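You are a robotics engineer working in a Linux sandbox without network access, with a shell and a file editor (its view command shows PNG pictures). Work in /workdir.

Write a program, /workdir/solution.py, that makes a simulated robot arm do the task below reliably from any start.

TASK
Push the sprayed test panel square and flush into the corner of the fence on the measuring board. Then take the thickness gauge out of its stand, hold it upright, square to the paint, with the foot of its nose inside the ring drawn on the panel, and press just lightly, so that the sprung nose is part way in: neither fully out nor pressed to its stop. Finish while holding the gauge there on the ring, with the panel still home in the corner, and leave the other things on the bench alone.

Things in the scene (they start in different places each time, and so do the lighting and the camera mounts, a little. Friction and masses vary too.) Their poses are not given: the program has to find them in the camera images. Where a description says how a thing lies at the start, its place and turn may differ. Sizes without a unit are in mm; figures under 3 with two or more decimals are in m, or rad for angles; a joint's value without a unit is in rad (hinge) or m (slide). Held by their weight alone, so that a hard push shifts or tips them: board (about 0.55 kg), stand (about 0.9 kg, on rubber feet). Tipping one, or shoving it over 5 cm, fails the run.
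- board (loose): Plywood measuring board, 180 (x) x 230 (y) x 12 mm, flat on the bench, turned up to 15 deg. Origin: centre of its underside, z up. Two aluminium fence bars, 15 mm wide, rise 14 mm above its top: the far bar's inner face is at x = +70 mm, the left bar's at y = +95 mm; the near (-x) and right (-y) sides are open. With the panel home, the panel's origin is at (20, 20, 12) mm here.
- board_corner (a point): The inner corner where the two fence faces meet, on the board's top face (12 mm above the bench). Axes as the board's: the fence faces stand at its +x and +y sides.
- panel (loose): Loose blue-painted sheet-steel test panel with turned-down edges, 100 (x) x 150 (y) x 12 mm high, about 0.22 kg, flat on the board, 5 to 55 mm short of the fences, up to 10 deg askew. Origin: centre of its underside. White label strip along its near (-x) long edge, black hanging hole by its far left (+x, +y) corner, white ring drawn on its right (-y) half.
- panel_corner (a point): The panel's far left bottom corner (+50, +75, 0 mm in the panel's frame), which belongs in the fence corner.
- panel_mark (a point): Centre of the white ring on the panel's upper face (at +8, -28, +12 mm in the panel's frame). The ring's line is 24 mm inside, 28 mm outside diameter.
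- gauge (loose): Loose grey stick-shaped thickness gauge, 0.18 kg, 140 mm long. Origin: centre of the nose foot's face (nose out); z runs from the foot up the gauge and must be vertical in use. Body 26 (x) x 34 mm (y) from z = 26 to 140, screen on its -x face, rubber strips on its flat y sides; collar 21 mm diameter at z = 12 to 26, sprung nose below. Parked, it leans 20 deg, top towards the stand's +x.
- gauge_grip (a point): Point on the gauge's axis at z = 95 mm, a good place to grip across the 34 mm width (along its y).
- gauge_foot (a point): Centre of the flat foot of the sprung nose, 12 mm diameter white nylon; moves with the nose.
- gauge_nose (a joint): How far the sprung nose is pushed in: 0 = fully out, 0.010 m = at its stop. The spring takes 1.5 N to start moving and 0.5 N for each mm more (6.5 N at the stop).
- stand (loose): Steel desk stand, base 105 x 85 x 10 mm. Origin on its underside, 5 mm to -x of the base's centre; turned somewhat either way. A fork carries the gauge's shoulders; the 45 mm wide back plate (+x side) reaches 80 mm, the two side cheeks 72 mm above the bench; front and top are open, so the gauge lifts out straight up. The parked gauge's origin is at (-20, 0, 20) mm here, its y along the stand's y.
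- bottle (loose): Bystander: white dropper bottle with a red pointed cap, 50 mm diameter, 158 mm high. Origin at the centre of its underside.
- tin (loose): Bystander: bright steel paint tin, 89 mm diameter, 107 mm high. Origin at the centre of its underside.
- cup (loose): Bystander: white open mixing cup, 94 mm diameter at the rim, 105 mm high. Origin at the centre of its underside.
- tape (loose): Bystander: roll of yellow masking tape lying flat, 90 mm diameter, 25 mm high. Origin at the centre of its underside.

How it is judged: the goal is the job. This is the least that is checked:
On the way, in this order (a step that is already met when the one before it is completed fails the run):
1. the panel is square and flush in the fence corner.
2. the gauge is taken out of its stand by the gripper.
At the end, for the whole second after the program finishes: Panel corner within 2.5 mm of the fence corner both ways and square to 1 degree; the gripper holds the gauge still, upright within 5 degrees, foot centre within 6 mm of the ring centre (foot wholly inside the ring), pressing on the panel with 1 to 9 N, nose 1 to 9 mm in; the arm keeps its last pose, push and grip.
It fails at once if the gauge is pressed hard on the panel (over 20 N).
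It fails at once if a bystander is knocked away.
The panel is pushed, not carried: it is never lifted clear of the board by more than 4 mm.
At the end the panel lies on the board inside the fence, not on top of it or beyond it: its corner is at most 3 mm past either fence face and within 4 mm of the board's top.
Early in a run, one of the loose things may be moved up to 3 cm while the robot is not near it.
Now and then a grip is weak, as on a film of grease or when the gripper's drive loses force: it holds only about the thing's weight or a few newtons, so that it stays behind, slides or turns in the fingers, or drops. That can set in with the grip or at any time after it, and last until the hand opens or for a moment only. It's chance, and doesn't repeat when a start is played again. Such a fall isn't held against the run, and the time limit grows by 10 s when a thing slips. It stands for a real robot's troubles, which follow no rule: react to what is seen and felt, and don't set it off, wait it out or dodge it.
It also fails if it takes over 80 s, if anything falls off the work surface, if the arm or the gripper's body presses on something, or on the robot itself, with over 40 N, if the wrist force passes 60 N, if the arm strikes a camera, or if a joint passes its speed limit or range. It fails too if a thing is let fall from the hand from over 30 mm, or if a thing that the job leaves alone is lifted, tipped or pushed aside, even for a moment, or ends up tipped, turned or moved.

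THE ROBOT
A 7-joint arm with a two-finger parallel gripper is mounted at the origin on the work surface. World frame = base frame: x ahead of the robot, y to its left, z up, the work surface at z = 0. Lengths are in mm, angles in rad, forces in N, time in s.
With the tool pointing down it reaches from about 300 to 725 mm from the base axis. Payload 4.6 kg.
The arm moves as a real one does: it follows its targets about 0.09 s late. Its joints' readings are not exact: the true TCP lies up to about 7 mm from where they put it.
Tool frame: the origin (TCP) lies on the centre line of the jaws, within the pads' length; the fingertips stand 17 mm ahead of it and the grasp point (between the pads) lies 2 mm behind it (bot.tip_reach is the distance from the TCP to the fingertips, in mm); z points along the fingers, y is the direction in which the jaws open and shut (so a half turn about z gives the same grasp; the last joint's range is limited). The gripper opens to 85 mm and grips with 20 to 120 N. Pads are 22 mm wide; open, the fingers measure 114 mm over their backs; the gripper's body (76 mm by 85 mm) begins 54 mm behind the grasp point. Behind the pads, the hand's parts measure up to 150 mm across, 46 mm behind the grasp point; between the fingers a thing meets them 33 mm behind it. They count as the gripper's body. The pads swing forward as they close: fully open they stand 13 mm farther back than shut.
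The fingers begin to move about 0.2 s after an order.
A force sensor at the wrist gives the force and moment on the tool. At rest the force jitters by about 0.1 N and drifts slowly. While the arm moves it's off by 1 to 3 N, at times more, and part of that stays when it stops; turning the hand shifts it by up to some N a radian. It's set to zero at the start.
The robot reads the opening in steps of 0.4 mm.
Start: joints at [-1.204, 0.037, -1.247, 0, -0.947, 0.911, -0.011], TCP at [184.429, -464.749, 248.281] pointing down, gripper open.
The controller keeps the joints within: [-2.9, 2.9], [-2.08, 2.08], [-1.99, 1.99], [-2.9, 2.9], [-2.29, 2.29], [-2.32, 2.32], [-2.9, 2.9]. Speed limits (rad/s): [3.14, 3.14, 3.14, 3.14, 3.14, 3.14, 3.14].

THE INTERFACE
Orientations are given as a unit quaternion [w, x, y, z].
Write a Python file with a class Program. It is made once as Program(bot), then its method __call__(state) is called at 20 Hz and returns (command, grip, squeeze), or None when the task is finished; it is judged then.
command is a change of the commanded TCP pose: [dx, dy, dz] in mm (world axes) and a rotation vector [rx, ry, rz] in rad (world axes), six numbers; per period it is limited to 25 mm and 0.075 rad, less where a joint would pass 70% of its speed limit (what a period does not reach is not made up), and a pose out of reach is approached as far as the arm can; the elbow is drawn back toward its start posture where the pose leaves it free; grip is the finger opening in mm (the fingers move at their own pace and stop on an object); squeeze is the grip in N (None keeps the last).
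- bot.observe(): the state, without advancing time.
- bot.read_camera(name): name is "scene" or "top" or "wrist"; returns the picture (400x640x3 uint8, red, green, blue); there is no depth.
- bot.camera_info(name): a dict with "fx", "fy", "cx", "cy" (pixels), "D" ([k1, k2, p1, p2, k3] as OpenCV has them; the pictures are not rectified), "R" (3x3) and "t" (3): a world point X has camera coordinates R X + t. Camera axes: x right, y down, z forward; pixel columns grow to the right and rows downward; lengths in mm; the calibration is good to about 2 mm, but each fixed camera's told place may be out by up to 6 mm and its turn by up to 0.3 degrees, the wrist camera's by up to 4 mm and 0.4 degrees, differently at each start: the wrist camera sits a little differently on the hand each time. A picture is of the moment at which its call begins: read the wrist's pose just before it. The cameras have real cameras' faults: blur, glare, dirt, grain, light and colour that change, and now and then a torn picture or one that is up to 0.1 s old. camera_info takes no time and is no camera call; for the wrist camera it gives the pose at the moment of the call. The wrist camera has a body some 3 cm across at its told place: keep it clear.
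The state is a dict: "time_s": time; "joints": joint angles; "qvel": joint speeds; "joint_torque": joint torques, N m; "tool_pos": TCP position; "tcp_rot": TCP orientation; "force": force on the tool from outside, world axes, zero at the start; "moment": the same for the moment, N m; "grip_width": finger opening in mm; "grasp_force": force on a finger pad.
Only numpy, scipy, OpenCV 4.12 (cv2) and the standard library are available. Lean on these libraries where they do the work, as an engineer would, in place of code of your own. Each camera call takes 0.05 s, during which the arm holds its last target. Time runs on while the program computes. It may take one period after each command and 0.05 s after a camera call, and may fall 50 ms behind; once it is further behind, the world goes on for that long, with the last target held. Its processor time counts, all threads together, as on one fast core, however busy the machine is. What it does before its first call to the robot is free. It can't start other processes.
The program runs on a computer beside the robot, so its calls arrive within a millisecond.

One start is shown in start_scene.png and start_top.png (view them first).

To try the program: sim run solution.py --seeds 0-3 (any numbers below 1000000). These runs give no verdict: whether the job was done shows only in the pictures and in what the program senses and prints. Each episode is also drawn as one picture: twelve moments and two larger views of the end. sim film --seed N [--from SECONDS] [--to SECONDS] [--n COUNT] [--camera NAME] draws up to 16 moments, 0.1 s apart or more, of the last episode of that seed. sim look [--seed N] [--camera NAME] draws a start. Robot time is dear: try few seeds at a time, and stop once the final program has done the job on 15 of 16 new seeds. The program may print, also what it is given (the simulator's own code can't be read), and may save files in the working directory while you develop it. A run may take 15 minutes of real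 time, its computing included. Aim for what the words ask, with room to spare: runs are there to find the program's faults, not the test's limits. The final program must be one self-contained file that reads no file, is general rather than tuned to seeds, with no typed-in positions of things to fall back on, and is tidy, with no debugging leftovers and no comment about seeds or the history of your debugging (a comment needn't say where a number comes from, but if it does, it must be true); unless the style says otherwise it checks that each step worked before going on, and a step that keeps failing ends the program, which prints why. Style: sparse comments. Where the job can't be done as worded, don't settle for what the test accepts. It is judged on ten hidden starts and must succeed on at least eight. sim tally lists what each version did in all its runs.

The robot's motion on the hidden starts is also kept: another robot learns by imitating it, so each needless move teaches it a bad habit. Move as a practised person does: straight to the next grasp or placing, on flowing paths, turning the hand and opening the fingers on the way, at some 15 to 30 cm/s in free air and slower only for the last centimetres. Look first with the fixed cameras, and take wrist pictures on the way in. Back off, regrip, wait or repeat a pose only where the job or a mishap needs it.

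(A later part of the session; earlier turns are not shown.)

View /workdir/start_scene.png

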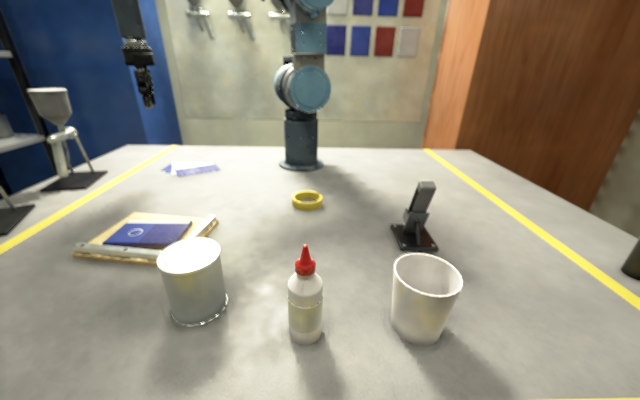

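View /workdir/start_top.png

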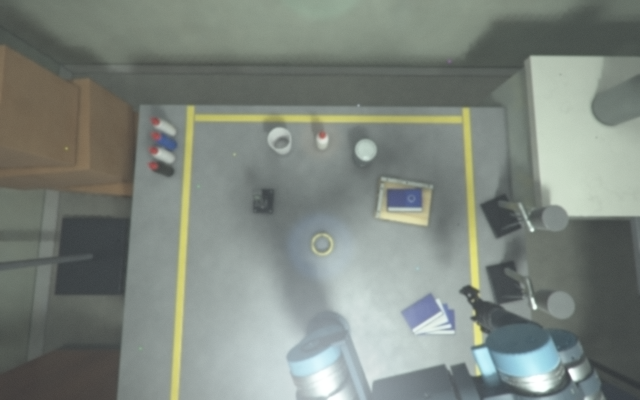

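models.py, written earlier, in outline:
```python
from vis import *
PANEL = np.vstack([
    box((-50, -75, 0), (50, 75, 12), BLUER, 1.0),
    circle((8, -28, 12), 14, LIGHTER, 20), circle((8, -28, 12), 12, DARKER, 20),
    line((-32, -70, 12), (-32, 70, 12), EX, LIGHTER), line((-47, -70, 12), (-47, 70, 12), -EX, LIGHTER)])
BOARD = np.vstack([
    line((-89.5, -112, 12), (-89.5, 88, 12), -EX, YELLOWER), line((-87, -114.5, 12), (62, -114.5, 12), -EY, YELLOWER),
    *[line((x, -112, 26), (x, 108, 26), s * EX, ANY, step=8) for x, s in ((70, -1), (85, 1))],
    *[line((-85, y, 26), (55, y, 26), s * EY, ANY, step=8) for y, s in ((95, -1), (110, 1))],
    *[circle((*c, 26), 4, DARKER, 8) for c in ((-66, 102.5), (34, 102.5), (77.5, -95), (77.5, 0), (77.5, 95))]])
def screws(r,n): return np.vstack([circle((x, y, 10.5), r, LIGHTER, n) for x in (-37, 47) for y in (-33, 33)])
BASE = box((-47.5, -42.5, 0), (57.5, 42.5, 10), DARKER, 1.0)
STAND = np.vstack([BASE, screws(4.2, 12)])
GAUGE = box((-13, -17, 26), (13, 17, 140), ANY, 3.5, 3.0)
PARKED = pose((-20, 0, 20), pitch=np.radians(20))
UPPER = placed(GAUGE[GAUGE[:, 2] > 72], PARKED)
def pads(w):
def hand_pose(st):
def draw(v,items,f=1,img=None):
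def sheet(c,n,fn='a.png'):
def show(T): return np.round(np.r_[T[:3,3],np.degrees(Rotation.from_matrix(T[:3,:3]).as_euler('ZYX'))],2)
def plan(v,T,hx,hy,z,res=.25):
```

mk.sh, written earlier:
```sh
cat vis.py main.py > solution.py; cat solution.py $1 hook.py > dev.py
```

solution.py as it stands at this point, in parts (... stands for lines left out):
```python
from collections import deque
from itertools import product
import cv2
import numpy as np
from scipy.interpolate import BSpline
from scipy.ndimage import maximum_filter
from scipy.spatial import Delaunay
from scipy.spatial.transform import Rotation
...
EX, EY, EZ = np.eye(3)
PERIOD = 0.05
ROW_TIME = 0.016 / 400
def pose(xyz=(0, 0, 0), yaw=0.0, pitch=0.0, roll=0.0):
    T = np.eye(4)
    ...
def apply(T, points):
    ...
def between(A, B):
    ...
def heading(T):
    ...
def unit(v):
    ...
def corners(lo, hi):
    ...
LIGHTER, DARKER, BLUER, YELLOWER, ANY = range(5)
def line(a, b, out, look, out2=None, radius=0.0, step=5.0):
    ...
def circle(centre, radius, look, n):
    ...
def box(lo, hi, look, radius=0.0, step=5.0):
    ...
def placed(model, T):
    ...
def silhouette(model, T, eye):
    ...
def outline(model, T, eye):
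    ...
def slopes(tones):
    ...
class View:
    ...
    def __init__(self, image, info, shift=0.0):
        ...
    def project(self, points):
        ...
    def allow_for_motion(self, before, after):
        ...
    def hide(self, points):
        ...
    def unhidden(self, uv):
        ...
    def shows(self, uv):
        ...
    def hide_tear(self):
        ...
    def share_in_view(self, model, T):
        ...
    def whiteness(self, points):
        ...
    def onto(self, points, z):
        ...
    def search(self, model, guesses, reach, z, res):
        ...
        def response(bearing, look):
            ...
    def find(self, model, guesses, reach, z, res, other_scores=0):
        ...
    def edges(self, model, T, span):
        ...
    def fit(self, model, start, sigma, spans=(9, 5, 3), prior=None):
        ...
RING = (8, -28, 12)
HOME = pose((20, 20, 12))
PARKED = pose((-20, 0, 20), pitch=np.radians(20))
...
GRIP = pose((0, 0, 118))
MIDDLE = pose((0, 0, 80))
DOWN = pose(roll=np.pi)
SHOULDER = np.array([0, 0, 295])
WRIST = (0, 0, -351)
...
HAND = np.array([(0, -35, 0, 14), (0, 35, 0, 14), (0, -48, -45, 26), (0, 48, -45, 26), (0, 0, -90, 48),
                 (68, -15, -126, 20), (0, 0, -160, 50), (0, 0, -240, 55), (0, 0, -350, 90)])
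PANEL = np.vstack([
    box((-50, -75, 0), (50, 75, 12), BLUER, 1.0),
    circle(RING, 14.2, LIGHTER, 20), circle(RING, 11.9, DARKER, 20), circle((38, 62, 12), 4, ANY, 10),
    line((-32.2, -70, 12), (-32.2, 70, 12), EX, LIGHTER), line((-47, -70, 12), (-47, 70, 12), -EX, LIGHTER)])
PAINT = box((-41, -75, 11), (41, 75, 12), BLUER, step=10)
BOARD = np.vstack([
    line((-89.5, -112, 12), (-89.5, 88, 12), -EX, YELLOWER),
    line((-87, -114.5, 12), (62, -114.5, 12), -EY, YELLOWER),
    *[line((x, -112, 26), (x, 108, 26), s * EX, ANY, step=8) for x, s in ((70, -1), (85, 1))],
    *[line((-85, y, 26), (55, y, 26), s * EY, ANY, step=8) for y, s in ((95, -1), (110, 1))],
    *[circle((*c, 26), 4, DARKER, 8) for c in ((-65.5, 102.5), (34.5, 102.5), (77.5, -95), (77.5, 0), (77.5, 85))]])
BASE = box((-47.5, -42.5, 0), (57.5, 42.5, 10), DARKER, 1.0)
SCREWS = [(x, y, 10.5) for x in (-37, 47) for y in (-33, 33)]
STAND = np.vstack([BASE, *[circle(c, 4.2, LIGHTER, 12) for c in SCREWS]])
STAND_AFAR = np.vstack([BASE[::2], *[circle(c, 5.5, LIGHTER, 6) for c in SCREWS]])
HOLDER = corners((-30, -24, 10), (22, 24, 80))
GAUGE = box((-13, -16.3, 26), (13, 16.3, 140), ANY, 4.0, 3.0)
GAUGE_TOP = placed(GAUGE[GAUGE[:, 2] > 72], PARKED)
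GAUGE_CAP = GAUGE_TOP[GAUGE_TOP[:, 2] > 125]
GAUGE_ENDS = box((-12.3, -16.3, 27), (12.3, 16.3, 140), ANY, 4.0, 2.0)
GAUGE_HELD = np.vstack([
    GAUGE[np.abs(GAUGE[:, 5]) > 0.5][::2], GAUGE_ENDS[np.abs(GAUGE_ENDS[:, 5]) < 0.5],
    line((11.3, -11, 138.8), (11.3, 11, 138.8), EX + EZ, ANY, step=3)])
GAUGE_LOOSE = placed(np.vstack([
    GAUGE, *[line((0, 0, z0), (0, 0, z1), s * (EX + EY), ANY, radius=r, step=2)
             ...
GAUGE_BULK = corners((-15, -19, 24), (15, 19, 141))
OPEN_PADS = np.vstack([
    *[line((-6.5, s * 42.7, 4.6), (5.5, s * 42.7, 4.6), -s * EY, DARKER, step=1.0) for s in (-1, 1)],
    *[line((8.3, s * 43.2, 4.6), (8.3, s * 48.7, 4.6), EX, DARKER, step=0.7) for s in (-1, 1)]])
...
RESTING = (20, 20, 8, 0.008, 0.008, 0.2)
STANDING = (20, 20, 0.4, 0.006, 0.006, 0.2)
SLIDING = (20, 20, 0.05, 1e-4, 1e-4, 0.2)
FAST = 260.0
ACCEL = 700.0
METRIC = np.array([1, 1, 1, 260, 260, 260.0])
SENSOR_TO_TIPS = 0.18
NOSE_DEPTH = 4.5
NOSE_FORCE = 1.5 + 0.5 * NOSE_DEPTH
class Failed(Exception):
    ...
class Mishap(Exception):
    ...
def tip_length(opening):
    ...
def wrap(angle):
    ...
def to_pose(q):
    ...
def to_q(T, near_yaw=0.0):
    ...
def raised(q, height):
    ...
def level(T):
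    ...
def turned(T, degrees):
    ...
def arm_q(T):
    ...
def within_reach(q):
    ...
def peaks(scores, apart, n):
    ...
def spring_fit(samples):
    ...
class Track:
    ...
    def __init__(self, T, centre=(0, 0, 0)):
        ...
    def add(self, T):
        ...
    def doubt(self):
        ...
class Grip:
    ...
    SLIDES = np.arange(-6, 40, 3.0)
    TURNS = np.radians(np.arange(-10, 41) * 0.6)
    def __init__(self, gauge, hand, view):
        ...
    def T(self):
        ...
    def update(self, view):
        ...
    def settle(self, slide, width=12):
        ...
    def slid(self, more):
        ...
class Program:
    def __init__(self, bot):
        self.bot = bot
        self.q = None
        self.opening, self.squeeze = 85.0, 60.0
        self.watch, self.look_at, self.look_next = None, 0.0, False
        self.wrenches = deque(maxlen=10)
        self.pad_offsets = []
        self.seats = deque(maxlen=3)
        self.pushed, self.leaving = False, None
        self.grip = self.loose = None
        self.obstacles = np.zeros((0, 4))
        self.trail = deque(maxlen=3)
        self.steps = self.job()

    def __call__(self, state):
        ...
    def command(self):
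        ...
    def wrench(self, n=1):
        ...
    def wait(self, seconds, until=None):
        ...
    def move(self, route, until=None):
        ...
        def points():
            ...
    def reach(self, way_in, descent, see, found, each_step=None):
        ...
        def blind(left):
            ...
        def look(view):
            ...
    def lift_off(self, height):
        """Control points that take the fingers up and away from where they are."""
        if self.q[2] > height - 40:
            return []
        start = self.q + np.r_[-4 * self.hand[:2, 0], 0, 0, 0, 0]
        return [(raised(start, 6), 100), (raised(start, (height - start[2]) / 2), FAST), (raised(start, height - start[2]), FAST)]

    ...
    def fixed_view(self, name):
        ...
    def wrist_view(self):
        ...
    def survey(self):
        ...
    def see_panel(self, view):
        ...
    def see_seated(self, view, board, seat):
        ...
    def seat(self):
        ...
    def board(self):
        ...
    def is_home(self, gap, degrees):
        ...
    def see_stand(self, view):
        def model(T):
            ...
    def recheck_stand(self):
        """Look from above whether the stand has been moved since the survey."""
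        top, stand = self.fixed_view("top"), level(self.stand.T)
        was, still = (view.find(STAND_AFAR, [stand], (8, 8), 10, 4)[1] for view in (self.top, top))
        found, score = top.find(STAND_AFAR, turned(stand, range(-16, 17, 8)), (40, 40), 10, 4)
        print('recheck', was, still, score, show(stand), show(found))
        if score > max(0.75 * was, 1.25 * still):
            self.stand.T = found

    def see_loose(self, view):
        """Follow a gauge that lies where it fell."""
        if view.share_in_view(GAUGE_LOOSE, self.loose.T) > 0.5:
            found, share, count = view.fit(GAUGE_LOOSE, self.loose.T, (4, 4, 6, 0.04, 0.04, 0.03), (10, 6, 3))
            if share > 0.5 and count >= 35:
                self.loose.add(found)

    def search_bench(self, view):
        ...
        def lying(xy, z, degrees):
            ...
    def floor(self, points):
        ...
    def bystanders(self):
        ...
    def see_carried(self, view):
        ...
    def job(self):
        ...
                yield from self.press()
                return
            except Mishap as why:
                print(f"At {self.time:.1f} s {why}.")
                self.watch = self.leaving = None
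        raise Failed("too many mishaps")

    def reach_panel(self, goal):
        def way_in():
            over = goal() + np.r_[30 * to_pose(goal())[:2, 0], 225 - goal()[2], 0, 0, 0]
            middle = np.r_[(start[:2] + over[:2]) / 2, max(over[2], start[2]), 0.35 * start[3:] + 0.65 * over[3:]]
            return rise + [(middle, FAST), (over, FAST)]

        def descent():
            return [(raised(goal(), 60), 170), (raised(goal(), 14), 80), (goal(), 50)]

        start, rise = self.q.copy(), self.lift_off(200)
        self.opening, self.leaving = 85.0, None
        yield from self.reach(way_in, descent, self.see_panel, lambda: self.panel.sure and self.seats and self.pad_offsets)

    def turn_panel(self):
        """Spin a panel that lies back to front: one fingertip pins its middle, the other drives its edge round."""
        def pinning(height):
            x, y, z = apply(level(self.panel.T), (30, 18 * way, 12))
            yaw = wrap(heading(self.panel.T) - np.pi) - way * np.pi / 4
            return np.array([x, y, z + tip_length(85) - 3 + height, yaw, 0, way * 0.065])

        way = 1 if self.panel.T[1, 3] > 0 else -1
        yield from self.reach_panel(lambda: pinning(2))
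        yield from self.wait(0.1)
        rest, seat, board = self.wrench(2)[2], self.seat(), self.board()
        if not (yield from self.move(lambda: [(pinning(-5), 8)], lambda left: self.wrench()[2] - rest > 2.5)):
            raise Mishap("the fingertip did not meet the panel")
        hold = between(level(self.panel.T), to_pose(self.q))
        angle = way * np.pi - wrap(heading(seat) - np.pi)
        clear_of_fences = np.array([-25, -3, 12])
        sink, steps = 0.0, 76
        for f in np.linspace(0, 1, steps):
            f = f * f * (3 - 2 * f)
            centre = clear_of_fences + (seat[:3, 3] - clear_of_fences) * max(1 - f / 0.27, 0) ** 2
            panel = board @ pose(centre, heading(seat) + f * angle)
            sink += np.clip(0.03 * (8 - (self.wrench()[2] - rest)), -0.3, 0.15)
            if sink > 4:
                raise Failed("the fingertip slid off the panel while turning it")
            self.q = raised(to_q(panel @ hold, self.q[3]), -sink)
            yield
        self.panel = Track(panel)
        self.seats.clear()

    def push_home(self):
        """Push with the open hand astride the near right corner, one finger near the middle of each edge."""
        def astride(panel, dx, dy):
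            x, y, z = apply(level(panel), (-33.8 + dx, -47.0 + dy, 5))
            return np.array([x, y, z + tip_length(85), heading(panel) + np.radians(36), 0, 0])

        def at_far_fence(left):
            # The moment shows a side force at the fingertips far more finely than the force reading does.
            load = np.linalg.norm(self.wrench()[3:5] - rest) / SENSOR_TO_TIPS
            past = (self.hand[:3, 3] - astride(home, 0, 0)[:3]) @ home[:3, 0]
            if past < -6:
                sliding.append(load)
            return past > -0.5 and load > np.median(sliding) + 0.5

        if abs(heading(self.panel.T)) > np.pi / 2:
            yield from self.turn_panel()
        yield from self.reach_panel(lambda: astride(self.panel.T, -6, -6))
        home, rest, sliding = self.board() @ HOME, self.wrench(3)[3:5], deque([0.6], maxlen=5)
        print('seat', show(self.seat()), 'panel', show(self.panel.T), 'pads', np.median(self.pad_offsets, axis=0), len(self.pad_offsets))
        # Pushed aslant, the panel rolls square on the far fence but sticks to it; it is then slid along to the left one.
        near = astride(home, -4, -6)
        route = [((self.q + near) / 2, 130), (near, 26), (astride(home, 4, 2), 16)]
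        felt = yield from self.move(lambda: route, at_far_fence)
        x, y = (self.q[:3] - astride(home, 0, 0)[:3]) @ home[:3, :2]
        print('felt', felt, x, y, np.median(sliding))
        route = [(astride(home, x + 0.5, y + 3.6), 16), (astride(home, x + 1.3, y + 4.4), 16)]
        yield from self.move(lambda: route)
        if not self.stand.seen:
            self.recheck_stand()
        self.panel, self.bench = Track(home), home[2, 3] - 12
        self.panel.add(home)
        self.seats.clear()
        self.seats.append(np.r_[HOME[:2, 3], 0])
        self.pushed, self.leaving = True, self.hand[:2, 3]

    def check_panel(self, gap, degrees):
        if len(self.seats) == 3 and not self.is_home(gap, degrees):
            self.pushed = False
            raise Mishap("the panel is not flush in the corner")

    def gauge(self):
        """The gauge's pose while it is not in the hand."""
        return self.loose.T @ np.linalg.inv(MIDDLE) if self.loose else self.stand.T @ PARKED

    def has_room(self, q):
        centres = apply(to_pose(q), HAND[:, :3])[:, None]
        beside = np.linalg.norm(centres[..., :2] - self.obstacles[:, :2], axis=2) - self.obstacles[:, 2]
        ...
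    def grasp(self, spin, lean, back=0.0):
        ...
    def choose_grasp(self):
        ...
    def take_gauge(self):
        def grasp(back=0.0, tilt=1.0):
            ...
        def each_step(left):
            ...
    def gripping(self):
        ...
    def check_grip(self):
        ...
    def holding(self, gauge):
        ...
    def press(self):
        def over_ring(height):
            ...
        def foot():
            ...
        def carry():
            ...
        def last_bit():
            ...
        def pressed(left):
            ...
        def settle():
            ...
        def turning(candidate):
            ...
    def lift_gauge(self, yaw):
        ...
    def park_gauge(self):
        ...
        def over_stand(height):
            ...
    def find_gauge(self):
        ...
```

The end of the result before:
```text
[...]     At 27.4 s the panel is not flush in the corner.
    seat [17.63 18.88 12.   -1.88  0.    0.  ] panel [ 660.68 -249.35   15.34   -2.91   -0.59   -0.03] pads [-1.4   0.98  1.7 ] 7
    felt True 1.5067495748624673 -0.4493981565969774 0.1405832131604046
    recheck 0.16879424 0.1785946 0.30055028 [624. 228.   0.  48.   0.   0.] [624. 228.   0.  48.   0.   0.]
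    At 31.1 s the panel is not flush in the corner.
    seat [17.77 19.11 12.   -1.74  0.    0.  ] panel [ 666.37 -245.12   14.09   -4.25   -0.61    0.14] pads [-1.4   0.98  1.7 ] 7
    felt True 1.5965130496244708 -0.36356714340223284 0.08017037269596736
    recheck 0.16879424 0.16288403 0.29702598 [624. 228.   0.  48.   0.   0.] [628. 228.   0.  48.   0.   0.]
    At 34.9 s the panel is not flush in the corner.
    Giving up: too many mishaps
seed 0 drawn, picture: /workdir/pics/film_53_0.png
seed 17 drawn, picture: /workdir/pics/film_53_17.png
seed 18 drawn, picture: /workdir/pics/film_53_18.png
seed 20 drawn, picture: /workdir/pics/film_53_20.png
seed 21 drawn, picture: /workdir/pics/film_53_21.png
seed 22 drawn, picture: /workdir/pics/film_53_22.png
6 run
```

```bash
cd /workdir && cat t8.py; sim film --seed 20 --from 2.9 --to 5.9 --n 16 --camera wrist
```

```bash
cd /workdir && python - <<'EOF'
from models import *
np.set_printoptions(suppress=True,linewidth=200,precision=2)
for name,t0,t1 in (('1656',2.9,5.6),('3242',3.8,6.2)):
    log,pics,ev=load(name); L=[l for l in log if t0<=l['time_s']<=t1]
    m0=np.mean([l['moment'] for l in L[:3]],0)
    print(name)
    for l in L:
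        m=(l['moment']-m0)/0.18
        print('%.2f'%l['time_s'],l['tool_pos'],'yaw %.1f'%np.degrees(l['q'][3]),'push',np.array([m[1],-m[0]]),'mz %.3f'%(l['moment'][2]-m0[2]))
EOF
```

```text
from dev import *
from models import draw,sheet,hand_pose,plan
import sys
c=[]
for k in sys.argv[1:]:
    log,pics,ev=pickle.load(open(f'd/r_{k}.pkl','rb'))
    _,_,st,ci,im=pics[-2]; v=View(im,ci); H=hand_pose(st)
    pads=np.median([between(hand_pose(pics[e[0]][2]),e[3])[:3,3] for e in ev if e[1]=='OPEN_PADS'],0); v.eye=v.eye-H[:3,:3]@pads
    B=[e for e in ev if e[1]=='BOARD'][-1][3]; B=v.fit(BOARD,level(B),RESTING)[0]
    hole=v.fit(circle((38,62,12),4,ANY,24),B@HOME,(5,5,1e-3,1e-5,1e-5,1e-5),(5,3))[0]
    im=plan(v,B@pose((10,30,0)),75,85,24,.25); 
    im[:,80][::8]=(0,0,255); im[60][::8]=(0,0,255); c.append(im)
    print(k,'hole says seat',between(B,hole)[:2,3])
    g=lambda k:np.array([l[k] for l in log]); P=g('tool_pos'); M=g('moment'); t=g('time_s')
    idx=np.where(P[:,2]<P[:,2].min()+1.5)[0]; idx=idx[idx>idx[-1]-60]; R=B[:2,:2]
    load=np.c_[M[:,1],-M[:,0]]/.18; load=(load-load[idx[0]-3:idx[0]+1].mean(0))@R
    p=(P[:,:2]-P[idx[-1],:2])@R
    ii=idx[-26:]
    print('  x ',p[ii,0].round(1));print('  y ',p[ii,1].round(1));print('  lx',load[ii,0].round(1));print('  ly',load[ii,1].round(1));print('  mz',((M[ii,2]-M[idx[0],2])*1000/42).round(1))
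sheet(c,3)
picture: /workdir/pics/part_2_20.png
```

```text
1656
2.91 [ 520.77 -337.88  202.79] yaw 31.4 push [0.89 0.09] mz 0.001
2.96 [ 528.72 -337.43  197.08] yaw 32.5 push [-0.05 -0.06] mz 0.002
3.06 [ 544.65 -336.66  174.96] yaw 32.9 push [-0.85 -0.03] mz -0.002
3.11 [ 547.08 -336.95  165.1 ] yaw 32.9 push [-0.81 -0.11] mz -0.002
3.21 [ 546.91 -337.92  142.7 ] yaw 32.9 push [-0.46 -0.08] mz -0.002
3.26 [ 546.18 -339.03  133.84] yaw 32.9 push [-0.55  0.05] mz -0.007
3.36 [ 543.28 -340.97  113.81] yaw 33.0 push [-0.4  -0.03] mz 0.003
3.41 [ 542.3  -341.95  105.75] yaw 33.0 push [-0.56  0.04] mz 0.006
3.51 [ 539.65 -343.36   87.79] yaw 33.0 push [-0.36 -0.05] mz -0.007
3.56 [ 539.05 -344.09   80.69] yaw 33.0 push [-0.47  0.01] mz 0.001
3.66 [ 537.57 -344.9    64.86] yaw 33.0 push [-0.33  0.06] mz 0.003
3.71 [ 537.44 -345.07   58.91] yaw 33.0 push [-0.46  0.03] mz 0.005
3.81 [ 537.3  -345.09   46.59] yaw 33.0 push [-0.44  0.03] mz -0.006
3.86 [ 537.38 -345.11   42.24] yaw 33.0 push [-0.49  0.08] mz -0.007
3.91 [ 537.68 -345.34   36.75] yaw 33.0 push [-0.57  0.16] mz -0.001
3.96 [ 537.52 -345.25   31.73] yaw 33.0 push [-0.58  0.05] mz -0.006
4.01 [ 537.34 -345.11   27.9 ] yaw 33.0 push [-0.47  0.01] mz -0.003
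4.06 [ 537.33 -345.09   24.87] yaw 33.0 push [-0.53  0.05] mz -0.003
4.11 [ 537.38 -345.08   22.69] yaw 33.0 push [-0.53  0.06] mz 0.012
4.16 [ 537.38 -345.02   21.66] yaw 33.1 push [-0.51  0.06] mz 0.000
4.21 [ 537.43 -344.88   21.2 ] yaw 33.3 push [-0.31  0.17] mz 0.005
4.26 [ 538.81 -344.19   20.95] yaw 33.7 push [-0.36  0.29] mz 0.007
4.31 [ 541.65 -342.52   21.06] yaw 34.2 push [-0.3   0.27] mz -0.008
4.36 [ 545.57 -339.81   21.19] yaw 34.7 push [1.26 0.62] mz 0.080
4.41 [ 550.15 -336.6    21.26] yaw 35.1 push [0.86 1.25] mz -0.012
4.46 [ 554.82 -333.43   21.32] yaw 35.5 push [0.23 0.66] mz 0.015
4.51 [ 558.99 -330.46   21.34] yaw 35.9 push [0.14 0.67] mz 0.005
4.56 [ 562.57 -327.89   21.37] yaw 36.1 push [0.12 0.71] mz 0.006
4.61 [ 565.44 -325.75   21.38] yaw 36.3 push [0.11 0.69] mz 0.005
4.66 [ 567.74 -324.02   21.42] yaw 36.4 push [0.13 0.71] mz -0.003
4.71 [ 569.59 -322.51   21.41] yaw 36.5 push [0.13 0.67] mz 0.005
4.76 [ 571.15 -321.24   21.46] yaw 36.5 push [0.13 0.69] mz 0.005
4.81 [ 572.46 -320.12   21.47] yaw 36.6 push [0.34 1.08] mz 0.035
4.86 [ 573.52 -319.12   21.45] yaw 36.6 push [1.24 1.58] mz 0.096
4.91 [ 574.46 -318.22   21.44] yaw 36.6 push [1.12 1.5 ] mz 0.089
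4.96 [ 575.41 -317.43   21.48] yaw 36.6 push [0.95 1.49] mz 0.058
5.01 [ 576.24 -316.69   21.49] yaw 36.6 push [0.89 1.49] mz 0.065
5.06 [ 576.74 -315.98   21.52] yaw 36.6 push [0.83 1.59] mz 0.067
5.11 [ 577.09 -315.31   21.51] yaw 36.6 push [0.94 1.53] mz 0.078
5.16 [ 577.47 -314.66   21.67] yaw 36.7 push [0.83 1.53] mz 0.064
5.21 [ 577.75 -313.94   21.75] yaw 36.7 push [0.86 1.53] mz 0.074
5.26 [ 577.91 -313.13   21.71] yaw 36.7 push [0.89 1.51] mz 0.067
5.36 [ 578.23 -311.98   21.69] yaw 36.7 push [0.63 1.38] mz 0.069
5.41 [ 578.14 -311.91   22.15] yaw 36.7 push [0.18 0.66] mz 0.021
5.46 [ 577.94 -311.94   23.66] yaw 36.7 push [-0.59  0.28] mz -0.009
5.51 [ 577.   -311.94   26.65] yaw 36.7 push [-0.48  0.06] mz -0.010
5.56 [ 576.17 -312.21   31.45] yaw 36.7 push [-0.5   0.03] mz -0.008
3242
3.84 [517.87 116.28 143.82] yaw 29.5 push [ 0.11 -0.01] mz 0.001
3.89 [516.41 115.64 134.52] yaw 29.5 push [-0.14 -0.05] mz -0.004
3.99 [512.81 113.82 114.68] yaw 29.4 push [0.03 0.06] mz 0.002
4.04 [511.71 113.16 106.26] yaw 29.3 push [-0.02  0.09] mz -0.004
4.14 [508.88 111.83  88.34] yaw 29.3 push [ 0.12 -0.01] mz -0.001
4.19 [508.28 111.29  81.09] yaw 29.2 push [-0.07  0.05] mz 0.003
4.29 [506.81 110.3   65.58] yaw 29.2 push [0.04 0.06] mz -0.003
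4.34 [506.75 110.13  59.64] yaw 29.2 push [0.01 0.1 ] mz -0.001
4.44 [506.7  109.85  47.49] yaw 29.2 push [-0.09  0.12] mz 0.002
4.49 [506.69 109.72  43.05] yaw 29.3 push [-0.07  0.09] mz 0.001
4.54 [506.93 109.6   37.47] yaw 29.3 push [-0.14  0.02] mz 0.006
4.59 [506.83 109.48  32.58] yaw 29.3 push [-0.07  0.05] mz -0.003
4.64 [506.65 109.37  28.83] yaw 29.3 push [-0.08  0.14] mz -0.002
4.69 [506.62 109.32  25.86] yaw 29.3 push [-0.13 -0.02] mz -0.002
4.74 [506.66 109.34  23.86] yaw 29.1 push [-0.08  0.09] mz 0.000
4.79 [506.76 109.38  22.87] yaw 28.6 push [0.18 0.2 ] mz 0.006
4.84 [507.64 110.15  22.34] yaw 27.9 push [-0.01  0.23] mz 0.001
4.89 [509.31 111.9   22.33] yaw 26.9 push [0.03 0.13] mz 0.001
4.94 [511.78 114.48  22.47] yaw 26.0 push [0.01 0.11] mz 0.012
4.99 [514.42 117.39  22.49] yaw 25.1 push [0.75 0.41] mz 0.042
5.04 [517.02 120.28  22.45] yaw 24.3 push [0.63 0.62] mz 0.005
5.09 [519.4  122.9   22.43] yaw 23.7 push [0.81 0.5 ] mz 0.021
5.14 [521.45 125.15  22.44] yaw 23.3 push [0.79 0.59] mz 0.020
5.19 [523.21 127.07  22.46] yaw 23.0 push [0.81 0.55] mz 0.020
5.24 [524.89 128.71  22.53] yaw 22.8 push [0.72 0.44] mz 0.005
5.29 [526.48 130.1   22.62] yaw 22.6 push [0.6 0.4] mz 0.011
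5.34 [527.87 131.29  22.65] yaw 22.5 push [0.63 0.36] mz 0.006
5.39 [529.15 132.32  22.72] yaw 22.5 push [0.54 0.39] mz 0.001
5.44 [530.28 133.19  22.76] yaw 22.4 push [0.56 0.47] mz -0.004
5.49 [531.3  133.95  22.79] yaw 22.4 push [0.83 0.34] mz -0.002
5.54 [532.14 134.6   22.79] yaw 22.4 push [1.8 0.5] mz -0.047
5.59 [532.86 135.18  22.76] yaw 22.3 push [1.47 0.78] mz -0.049
5.64 [533.51 135.79  22.77] yaw 22.3 push [1.37 0.99] mz -0.024
5.69 [533.92 136.49  22.81] yaw 22.3 push [1.54 1.  ] mz -0.014
5.74 [534.2  137.21  22.82] yaw 22.3 push [1.59 0.92] mz -0.005
5.79 [534.6  137.91  22.85] yaw 22.3 push [1.08 1.53] mz -0.016
5.84 [535.11 138.63  22.87] yaw 22.3 push [1.   1.46] mz -0.014
5.94 [535.89 139.5   22.93] yaw 22.3 push [0.87 1.17] mz -0.011
5.99 [535.89 139.53  23.26] yaw 22.3 push [0.95 0.93] mz -0.014
6.04 [535.68 139.47  25.04] yaw 22.3 push [0.09 0.4 ] mz -0.025
6.09 [534.78 139.26  28.37] yaw 22.3 push [-0.15 -0.07] mz -0.012
6.14 [533.79 139.03  33.25] yaw 22.3 push [-0.09 -0.07] mz -0.010
6.19 [533.22 138.86  39.09] yaw 22.3 push [-0.11  0.02] mz -0.013
```

View /workdir/pics/part_2_20.png

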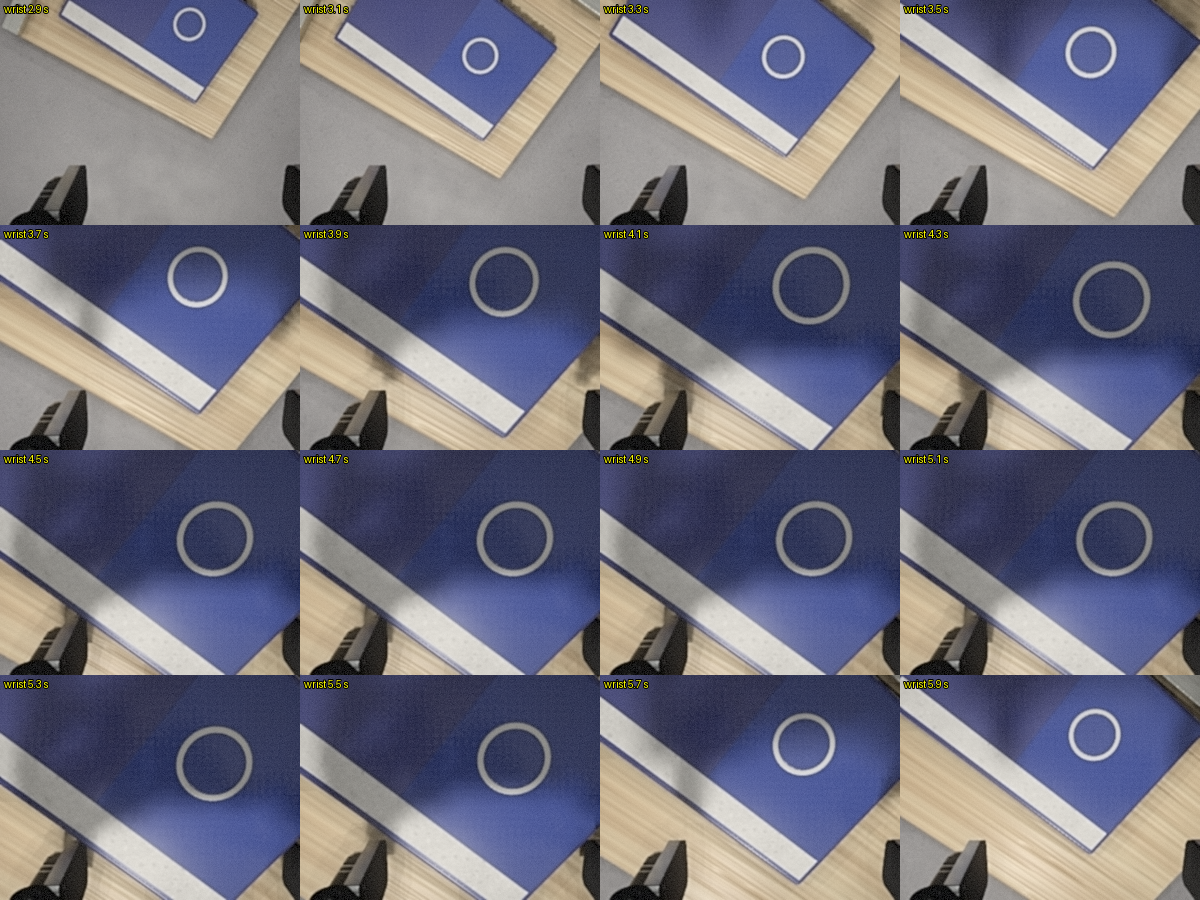

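```bash
cd /workdir && nproc; which gcc cc g++ clang; python -c "import numba" 2>&1; cat > psim.py <<'EOF'
import numpy as np
def rot(a): return np.exp(1j*a)
def cross(a,b): return (np.conj(a)*b).imag
def run(stroke,N=600,seed=0,init=None,muf=(0.6,1.3),muw=(0.3,1.2),err=1.2,trace=False):
    r=np.random.default_rng(seed); U=lambda lo,hi:r.uniform(lo,hi,N)
    mf,mw,fp,fb=U(*muf),U(*muw),U(.35,1.1),U(1.7,3.2)
    th0=np.radians(U(-10,10)); gx,gy=U(5,55),U(5,55)
    if init is not None: gx,gy,th0=[np.full(N,v,float) for v in (init[0],init[1],np.radians(init[2]))]
    C=np.array([50+75j,-50+75j,-50-75j,50-75j])[:,None]
    w=C*rot(th0); p=(70-gx-w.real.max(0))+1j*(95-gy-w.imag.max(0)); p0=p.copy(); th=th0.copy()
    e=r.normal(0,err,N)+1j*r.normal(0,err,N); eh=r.normal(0,.3,N)+1j*r.normal(0,.3,N); ea=np.radians(r.normal(0,.3,N))
    W=stroke(p0-(20+20j),np.degrees(th0))   # rows: offset of the hand's panel frame from home, yaw, speed
    P=np.array([np.broadcast_to(a[0],N) for a in W])+20+20j; A=np.radians([np.broadcast_to(a[1],N) for a in W]); V=np.array([np.broadcast_to(a[2],N) for a in W],float)
    d=np.abs(np.diff(P,axis=0))+60*np.abs(np.diff(A,axis=0))+1e-6; T=np.vstack([np.zeros(N),np.cumsum(d/(.5*(V[1:]+V[:-1])),0)])
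    F=np.array([-50-6j,0-75j])[:,None]; Fn=np.array([1,1j])[:,None]
    if getattr(stroke,'F',None) is not None: F=np.array(stroke.F)[:,None]
    BC=np.array([90+115j,-90+115j,-90-115j,90-115j])[:,None]
    b=np.zeros(N,complex); tb=np.zeros(N); v=b.copy(); vb=b.copy(); om=tb.copy(); ob=tb.copy()
    m,M=.22e-3,.55e-3; I,J=m*(100**2+150**2)/12,M*(180**2+230**2)/12
    sp=np.zeros((4,N),complex); sb=sp.copy(); sf=np.zeros((2,N)); sw=np.zeros((4,N)); dt=5e-4; K=20.; D=.06; idx=np.arange(N); last=None; tr=[]
    def cap(s,l): return s*np.minimum(1,l/(abs(s)+1e-12))
    for k in range(int(T[-1].max()/dt)+200):
        t=k*dt; i=np.minimum((T<=t).sum(0)-1,len(W)-2); u=np.clip((t-T[i,idx])/(T[i+1,idx]-T[i,idx]),0,1)
        v0,v1=V[i,idx],V[i+1,idx]; u=(v0*u+.5*(v1-v0)*u*u)/(.5*(v0+v1))
        h=P[i,idx]*(1-u)+P[i+1,idx]*u+e+eh; ha=A[i,idx]*(1-u)+A[i+1,idx]*u+ea
        f=h+F*rot(ha); vf=0 if last is None else (f-last)/dt; last=f
        R,Rb=rot(th),rot(tb); c=C*R
        rel=lambda a: v+1j*om*a-vb-1j*ob*(p+a-b)
        vr=rel(c); sp=cap(sp-10*vr*dt,fp/4); g=cap(sp-.02*vr,fp/4)
        Fp,Tp=g.sum(0),cross(c,g).sum(0); Fb,Tb=-Fp,-cross(p+c-b,g).sum(0)
        a=BC*Rb; vr=vb+1j*ob*a; sb=cap(sb-15*vr*dt,fb/4); g=cap(sb-.04*vr,fb/4); Fb=Fb+g.sum(0); Tb=Tb+cross(a,g).sum(0)
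        a=np.array([50+75j,50-75j,-50+75j,38+75j])[:,None]*R; n=np.array([-1,-1,-1j,-1j])[:,None]*Rb
        pen=-((p+a-b)*np.conj(n)).real-np.array([70,70,95,95])[:,None]; vr=rel(a)*np.conj(n)
        Nn=np.where(pen>0,np.maximum(K*pen-D*vr.real,0),0); sw=np.clip(sw-K*vr.imag*dt,-mw*Nn,mw*Nn); g=(Nn+1j*sw)*n
        Fp=Fp+g.sum(0); Tp=Tp+cross(a,g).sum(0); Fb=Fb-g.sum(0); Tb=Tb-cross(p+a-b,g).sum(0)
        a=f-p; n=Fn*R; pen=(a*np.conj(n)).real+np.array([50,75])[:,None]; vr=(v+1j*om*a-vf)*np.conj(n)
        Nn=np.where(pen>0,np.maximum(K/2*pen-D*vr.real,0),0); sf=np.clip(sf-K/2*vr.imag*dt,-mf*Nn,mf*Nn); g=(Nn+1j*sf)*n
        Fp=Fp+g.sum(0); Tp=Tp+cross(a,g).sum(0)
        v=v+Fp/m*dt; om=om+Tp/I*dt; vb=vb+Fb/M*dt; ob=ob+Tb/J*dt; p=p+v*dt; th=th+om*dt; b=b+vb*dt; tb=tb+ob*dt
    corner=(p+(50+75j)*rot(th)-b)*rot(-tb); gap=70+95j-corner; yaw=np.degrees(th-tb)
    return dict(gx=gap.real,gy=gap.imag,yaw=yaw,shove=abs(b),turn=np.degrees(tb),T=T[-1],mf=mf,mw=mw,e=e,th0=np.degrees(th0),fp=fp,fb=fb)
def report(name,o):
    g=np.maximum(o['gx'],o['gy']); y=abs(o['yaw'])
    print('%-34s pass %.3f  good %.3f  tight %.3f | neg %.3f pos %.3f gapx %.3f gapy %.3f | shove %.1f/%.1f T %.2f'%(name,((g<2.5)&(y<1)).mean(),((g<1.5)&(y<.6)).mean(),((g<.6)&(y<.25)).mean(),(o['yaw']<-.6).mean(),(o['yaw']>.6).mean(),(o['gx']>1.5).mean(),(o['gy']>1.5).mean(),np.median(o['shove']),o['shove'].max(),o['T'].mean()),flush=True)
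def mk(*pts,fast=110,F=None):
    def s(p,a):
        st=p+(-6-6j)*rot(np.radians(a)); n=pts[0]
        return [(st,a,20),((st+n[0])/2,(a+n[1])/2,fast*np.minimum(1,np.sqrt(abs(st-n[0])/40))),*pts]
    s.F=F
    return s
EOF
cat > ps1.py <<'EOF'
from psim import *
from multiprocessing import Pool
S={
'current':mk((-4-6j,0,26),(1.5-.5j,0,16),(2+3.1j,0,16),(2.8+3.9j,0,16)),
'bias+3':mk((-8-9j,3,26),(1.5-.5j,3,16),(2+3.1j,3,16),(2.8+3.9j,3,16)),
'bias+3 unwind':mk((-8-8j,3,26),(1.5-1.5j,0,16),(2+3.1j,0,16),(2.8+3.9j,0,16)),
'L short6':mk((-5-7j,0,26),(2.5-7j,0,16),(2.5+3j,0,20)),
'L short6 relax':mk((-5-7j,0,26),(3-7j,0,16),(2-6j,0,16),(2+3j,0,20),(3+3.5j,0,16)),
'diag short6':mk((-5-12j,0,26),(2.5-5j,0,16),(2.5+3j,0,20),(3+3.5j,0,16)),
'L y first':mk((-7-5j,0,26),(-7+2.5j,0,16),(3+2.5j,0,20)),
'diag':mk((-5-5j,0,26),(4+4j,0,16)),
}
def f(k): report(k,run(S[k]))
if __name__=='__main__':
    with Pool(4) as p: p.map(f,S,1)
EOF
time python ps1.py
```

```text
4
Traceback (most recent call last):
  File "<string>", line 1, in <module>
    import numba
ModuleNotFoundError: No module named 'numba'
current                            pass 0.593  good 0.490  tight 0.385 | neg 0.353 pos 0.110 gapx 0.133 gapy 0.355 | shove 6.2/27.1 T 1.55
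bias+3                             pass 0.618  good 0.527  tight 0.405 | neg 0.132 pos 0.273 gapx 0.275 gapy 0.198 | shove 6.4/26.9 T 1.73
L short6                           pass 0.643  good 0.563  tight 0.462 | neg 0.233 pos 0.188 gapx 0.203 gapy 0.213 | shove 5.2/23.1 T 1.78
bias+3 unwind                      pass 0.622  good 0.535  tight 0.435 | neg 0.305 pos 0.137 gapx 0.148 gapy 0.292 | shove 6.0/27.7 T 1.89
diag                               pass 0.475  good 0.350  tight 0.182 | neg 0.305 pos 0.228 gapx 0.282 gapy 0.357 | shove 7.7/29.2 T 1.49
L short6 relax                     pass 0.577  good 0.455  tight 0.373 | neg 0.190 pos 0.285 gapx 0.353 gapy 0.160 | shove 6.1/23.3 T 1.89
diag short6                        pass 0.603  good 0.528  tight 0.445 | neg 0.383 pos 0.055 gapx 0.057 gapy 0.390 | shove 6.0/25.9 T 1.80
L y first                          pass 0.498  good 0.423  tight 0.340 | neg 0.093 pos 0.460 gapx 0.462 gapy 0.115 | shove 6.1/23.3 T 1.77
which: no gcc in (/usr/local/sbin:/usr/local/bin:/usr/sbin:/usr/bin:/sbin:/bin)
which: no cc in (/usr/local/sbin:/usr/local/bin:/usr/sbin:/usr/bin:/sbin:/bin)
which: no g++ in (/usr/local/sbin:/usr/local/bin:/usr/sbin:/usr/bin:/sbin:/bin)
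which: no clang in (/usr/local/sbin:/usr/local/bin:/usr/sbin:/usr/bin:/sbin:/bin)

real	0m11.407s
user	0m40.603s
sys	0m0.191s
```

```bash
cd /workdir && python - <<'EOF'
s=open('psim.py').read()
s=s.replace("    if getattr(stroke,'F',None) is not None: F=np.array(stroke.F)[:,None]\n","    F=np.array(stroke.F)[:,None]; Fn=np.array([1,1,1j,1j])[:,None]\n")
s=s.replace("sf=np.zeros((2,N))","sf=np.zeros((4,N))")
s=s.replace("pen=(a*np.conj(n)).real+np.array([50,75])[:,None];","pen=((a*np.conj(n)).real+np.array([50,50,75,75])[:,None])*np.array([i<stroke.cut,i<stroke.cut,i>stroke.cut,i>stroke.cut]);")
s=s.replace("K/2*pen-D*vr.real","K/2*pen-D/2*vr.real")
s=s.replace("p=(70-gx-w.real.max(0))+1j*(95-gy-w.imag.max(0));","p=(70-gx-w.real.max(0))+1j*(95-gy-w.imag.max(0));")
open('psim2.py','w').write(s)
EOF
cat > ps2.py <<'EOF'
from psim2 import *
from multiprocessing import Pool
def mk(yc=-15,xc=-10,w=8,over=3,bx=0,fast=120):
    def s(p,a):
        st=p-6*rot(np.radians(a)); y=1j*p.imag
        return [(st,a,20),((st+y-5)/2,a/2,fast*np.minimum(1,np.sqrt(abs(st.real+5)/40))),(y-5,0,26),(y+over,0,16),(y-9j,0,20),((y-9j-5j)/2+bx/2,0,fast*np.minimum(1,np.sqrt(abs(y-4j)/40))),(-5j+bx,0,26),(over*1j+bx,0,16)]
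    s.F=[-50+1j*(yc+45),-50+1j*(yc-45),xc-w-75j,xc+w-75j]; s.cut=3
    return s
S={'base':mk(),'xc0':mk(xc=0),'xc-5':mk(xc=-5),'xc-20':mk(xc=-20),'yc0':mk(yc=0),'bx.5':mk(bx=.5),'bx-.5':mk(bx=-.5),'point':mk(w=.5,xc=-5)}
def f(k): report(k,run(S[k]))
if __name__=='__main__':
    with Pool(4) as p: p.map(f,S,1)
EOF
time python ps2.py
```

```text
xc0                                pass 1.000  good 1.000  tight 0.985 | neg 0.000 pos 0.000 gapx 0.000 gapy 0.000 | shove 4.2/8.0 T 2.48
xc-5                               pass 1.000  good 1.000  tight 0.982 | neg 0.000 pos 0.000 gapx 0.000 gapy 0.000 | shove 4.3/8.1 T 2.48
base                               pass 1.000  good 1.000  tight 0.982 | neg 0.000 pos 0.000 gapx 0.000 gapy 0.000 | shove 4.3/8.2 T 2.48
xc-20                              pass 1.000  good 1.000  tight 0.977 | neg 0.000 pos 0.000 gapx 0.000 gapy 0.000 | shove 4.4/8.3 T 2.48
bx.5                               pass 1.000  good 1.000  tight 0.988 | neg 0.000 pos 0.000 gapx 0.000 gapy 0.000 | shove 4.5/8.2 T 2.48
bx-.5                              pass 1.000  good 0.995  tight 0.930 | neg 0.005 pos 0.000 gapx 0.000 gapy 0.000 | shove 4.2/8.0 T 2.48
yc0                                pass 1.000  good 0.998  tight 0.967 | neg 0.000 pos 0.000 gapx 0.000 gapy 0.002 | shove 4.3/8.2 T 2.48
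point                              pass 1.000  good 1.000  tight 0.985 | neg 0.000 pos 0.000 gapx 0.000 gapy 0.000 | shove 4.3/8.1 T 2.48

real	0m16.323s
user	0m55.170s
sys	0m0.128s
```

```bash
cd /workdir && cp main.py main_astride.py && python - <<'EOF'
s=open('main.py').read()
def rep(a,b,n=1):
    global s
    assert s.count(a)==n,(a,s.count(a))
    s=s.replace(a,b)
i,j=s.index("    def push_home(self):"),s.index("    def check_panel(")
s=s[:i]+'''    def push_home(self):
        """Square the panel on the far fence with both fingers, then slide it along to the left one with one pad."""
        def right_tip(panel, x, y, roll=0.0):
            return to_q(level(panel) @ pose((x, y, 5.5), roll=roll) @ DOWN @ pose((0, -42.7, -tip_length(85))))

        if abs(heading(self.panel.T)) > np.pi / 2:
            yield from self.turn_panel()
        yield from self.reach_panel(lambda: right_tip(self.panel.T, -67, -55))
        print('seat', show(self.seat()), 'panel', show(self.panel.T), 'pads', np.median(self.pad_offsets, axis=0), len(self.pad_offsets))
        home = self.board() @ HOME
        halfway = home @ pose((0, self.seat()[1, 3] - HOME[1, 3], 0))
        yield from self.stroke([], right_tip(halfway, -61, -55), home[:3, 0])
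        # Rolled, the hand carries its left finger over the panel while the right one goes round the corner.
        round_corner = [(right_tip(halfway, *place), 170)
                        for place in ((-67, -58, 0.04), (-69, -88, 0.16), (-10, -90, 0.16), (-10, -73, 0.16))]
        yield from self.stroke(round_corner, right_tip(home, -10, -75, 0.16), home[:3, 1])
        if not self.stand.seen:
            self.recheck_stand()
        self.panel, self.bench = Track(home), home[2, 3] - 12
        self.panel.add(home)
        self.seats.clear()
        self.seats.append(np.r_[HOME[:2, 3], 0])
        self.pushed, self.leaving, self.retreat = True, self.hand[:2, 3], -home[:2, 1]

    def stroke(self, lead_in, end, direction):
        """Push until the panel is felt to meet the fence, which should be when the hand is at end."""
        def at_fence(left):
            # The moment shows a side force at the fingertips far more finely than the force reading does.
            load = self.wrench()[3:] @ np.cross(EZ, direction) / SENSOR_TO_TIPS
            past = (self.hand[:3, 3] - end[:3]) @ direction
            if past < -3.5 or not sliding:
                sliding.append(load)
            return past > -0.5 and load > np.median(sliding) + 0.45

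        sliding, ahead = deque(maxlen=3), np.r_[direction, 0, 0, 0]
        start = lead_in[-1][0] if lead_in else self.q
        near = end - ahead * np.clip((end - start) @ ahead, 0, 4)
        route = lead_in + [((start + near) / 2, 130), (near, 26), (end + 4.5 * ahead, 16)]
        felt = yield from self.move(lambda: route, at_fence)
        print('felt', felt, (self.q - end) @ ahead, np.array(sliding))

'''+s[j:]
rep('''        start = self.q + np.r_[-4 * self.hand[:2, 0], 0, 0, 0, 0]
''','''        start = self.q + np.r_[4 * self.retreat, 0, 0, 0, 0]
''')
rep('''        self.pushed, self.leaving = False, None
''','''        self.pushed, self.leaving, self.retreat = False, None, np.zeros(2)
''')
rep('''        self.panel = Track(panel)
        self.seats.clear()
''','''        self.panel, self.retreat = Track(panel), -self.hand[:2, 0]
        self.seats.clear()
''')
rep('''            over = goal() + np.r_[30 * to_pose(goal())[:2, 0], 225 - goal()[2], 0, 0, 0]
''','''            over = looking_ahead(225 - goal()[2], 0.25)
''')
rep('''    def reach_panel(self, goal):
''','''    def reach_panel(self, goal):
        def looking_ahead(height, pitch):
            return goal() + np.r_[0, 0, height, 0, -pitch, 0]

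''')
rep("[(raised(goal(), 60), 170), (raised(goal(), 14), 80), (goal(), 50)]","[(looking_ahead(60, 0.1), 170), (raised(goal(), 14), 80), (goal(), 50)]")
i,j=s.index("        top, stand = self.fixed_view(\"top\"), level"),s.index("    def see_loose")
s=s[:i]+'''        guesses = turned(self.stand.T, range(-16, 17, 8))
        (_, before), (found, now) = (view.find(STAND_AFAR, guesses, (48, 48), 10, 4)
                                     for view in (self.top, self.fixed_view("top")))
        print('recheck', before, now, show(self.stand.T), show(found))
        if now > 0.75 * before:
            self.stand.T = found

'''+s[j:]
open('main.py','w').write(s)
EOF
sh mk.sh; sim run dev.py --seeds 20,22,23
```

```text
seed 20: ran (16.22 s, 0.32 s of it while the program computed)
  peaks (forces smoothed over 0.04 s; joint_speed as a share of its limit): {'wrist_N': 7.12, 'joint_speed': 0.31}
  printed:
    /workdir/d/r_1656
    seat [-9.13 -7.03 12.   -3.84  0.    0.  ] panel [ 580.05 -293.31   14.06   -3.26   -0.16    0.14] pads [ 0.29  0.73 -1.15] 7
    felt True 3.679170249686182 [2.33 2.38 2.38]
    felt True 2.723823000867212 [1.44 1.41 1.65]
    recheck 0.32847548 0.34003794 [476. 172.   0.  32.   0.   0.] [476. 172.   0.  32.   0.   0.]
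    lean 0.0 0.0 seats [19.84 20.11 -0.   19.98 19.9  -0.   19.92 19.92 -0.  ]
    seats [20.02 20.12 -0.   20.17 20.13 -0.   20.19 20.13 -0.  ] grip (2, np.int64(9)) (2, 10) False
    press 1.25 3.754575735621622 [ 0.17 -0.55 -2.81] 0.06105566975117298
seed 22: ran (26.49 s, 0.14 s of it while the program computed)
  peaks (forces smoothed over 0.04 s; joint_speed as a share of its limit): {'wrist_N': 13.76, 'joint_speed': 0.54}
  printed:
    /workdir/d/r_5529
    seat [-24.34  -6.32  12.     2.58   0.     0.  ] panel [ 597.6  -295.42   14.3     7.12   -0.33   -0.01] pads [-1.35  0.95  1.55] 7
    felt True 1.9979025705595737 [1.57 1.61 1.56]
    felt True 2.925605416656531 [1.13 1.14 1.4 ]
    recheck 0.36145735 0.34925357 [628. 228.   0.  48.   0.   0.] [628. 228.   0.  48.   0.   0.]
    lean 14.0 0.0 seats [20.04 19.85 -0.   20.08 19.74 -0.   20.09 19.75 -0.  ]
    seats [19.91 19.79 -0.   19.9  19.75 -0.   19.84 19.83 -0.  ] grip (2, np.int64(14)) (2, 10) True
    press 6.25 3.6499637704585597 [ 0.33 -0.2   2.18] 0.04734293630775813
seed 23: ran (15.39 s, 0.29 s of it while the program computed)
  peaks (forces smoothed over 0.04 s; joint_speed as a share of its limit): {'wrist_N': 6.26, 'joint_speed': 0.4}
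  printed:
    /workdir/d/r_2413
    seat [ -8.57 -10.86  12.    -8.43   0.     0.  ] panel [487.31 183.86  13.26 -19.66  -0.18   0.51] pads [-0.62  0.98 -3.19] 7
    felt True 3.760007233570431 [0.69 0.52 0.54]
    felt True 1.918018470495907 [1.35 1.5  1.69]
    recheck 0.43428132 0.2057805 [544. -60.   0. -16.   0.   0.] [544. -60.   0. -16.   0.   0.]
    lean 0.0 0.0 seats [20.32 19.85 -0.   20.41 19.9  -0.   20.55 21.31 -0.  ]
    seats [20.6  20.75 -0.   20.45 20.48 -0.   20.4  20.62 -0.  ] grip (2, np.int64(9)) (2, 10) False
    press -0.75 3.392162866713721 [ 0.48 -0.18 -4.84] 0.05748177395709527
seed 20 drawn, picture: /workdir/pics/film_56_20.png
seed 22 drawn, picture: /workdir/pics/film_56_22.png
seed 23 drawn, picture: /workdir/pics/film_56_23.png
3 run
```

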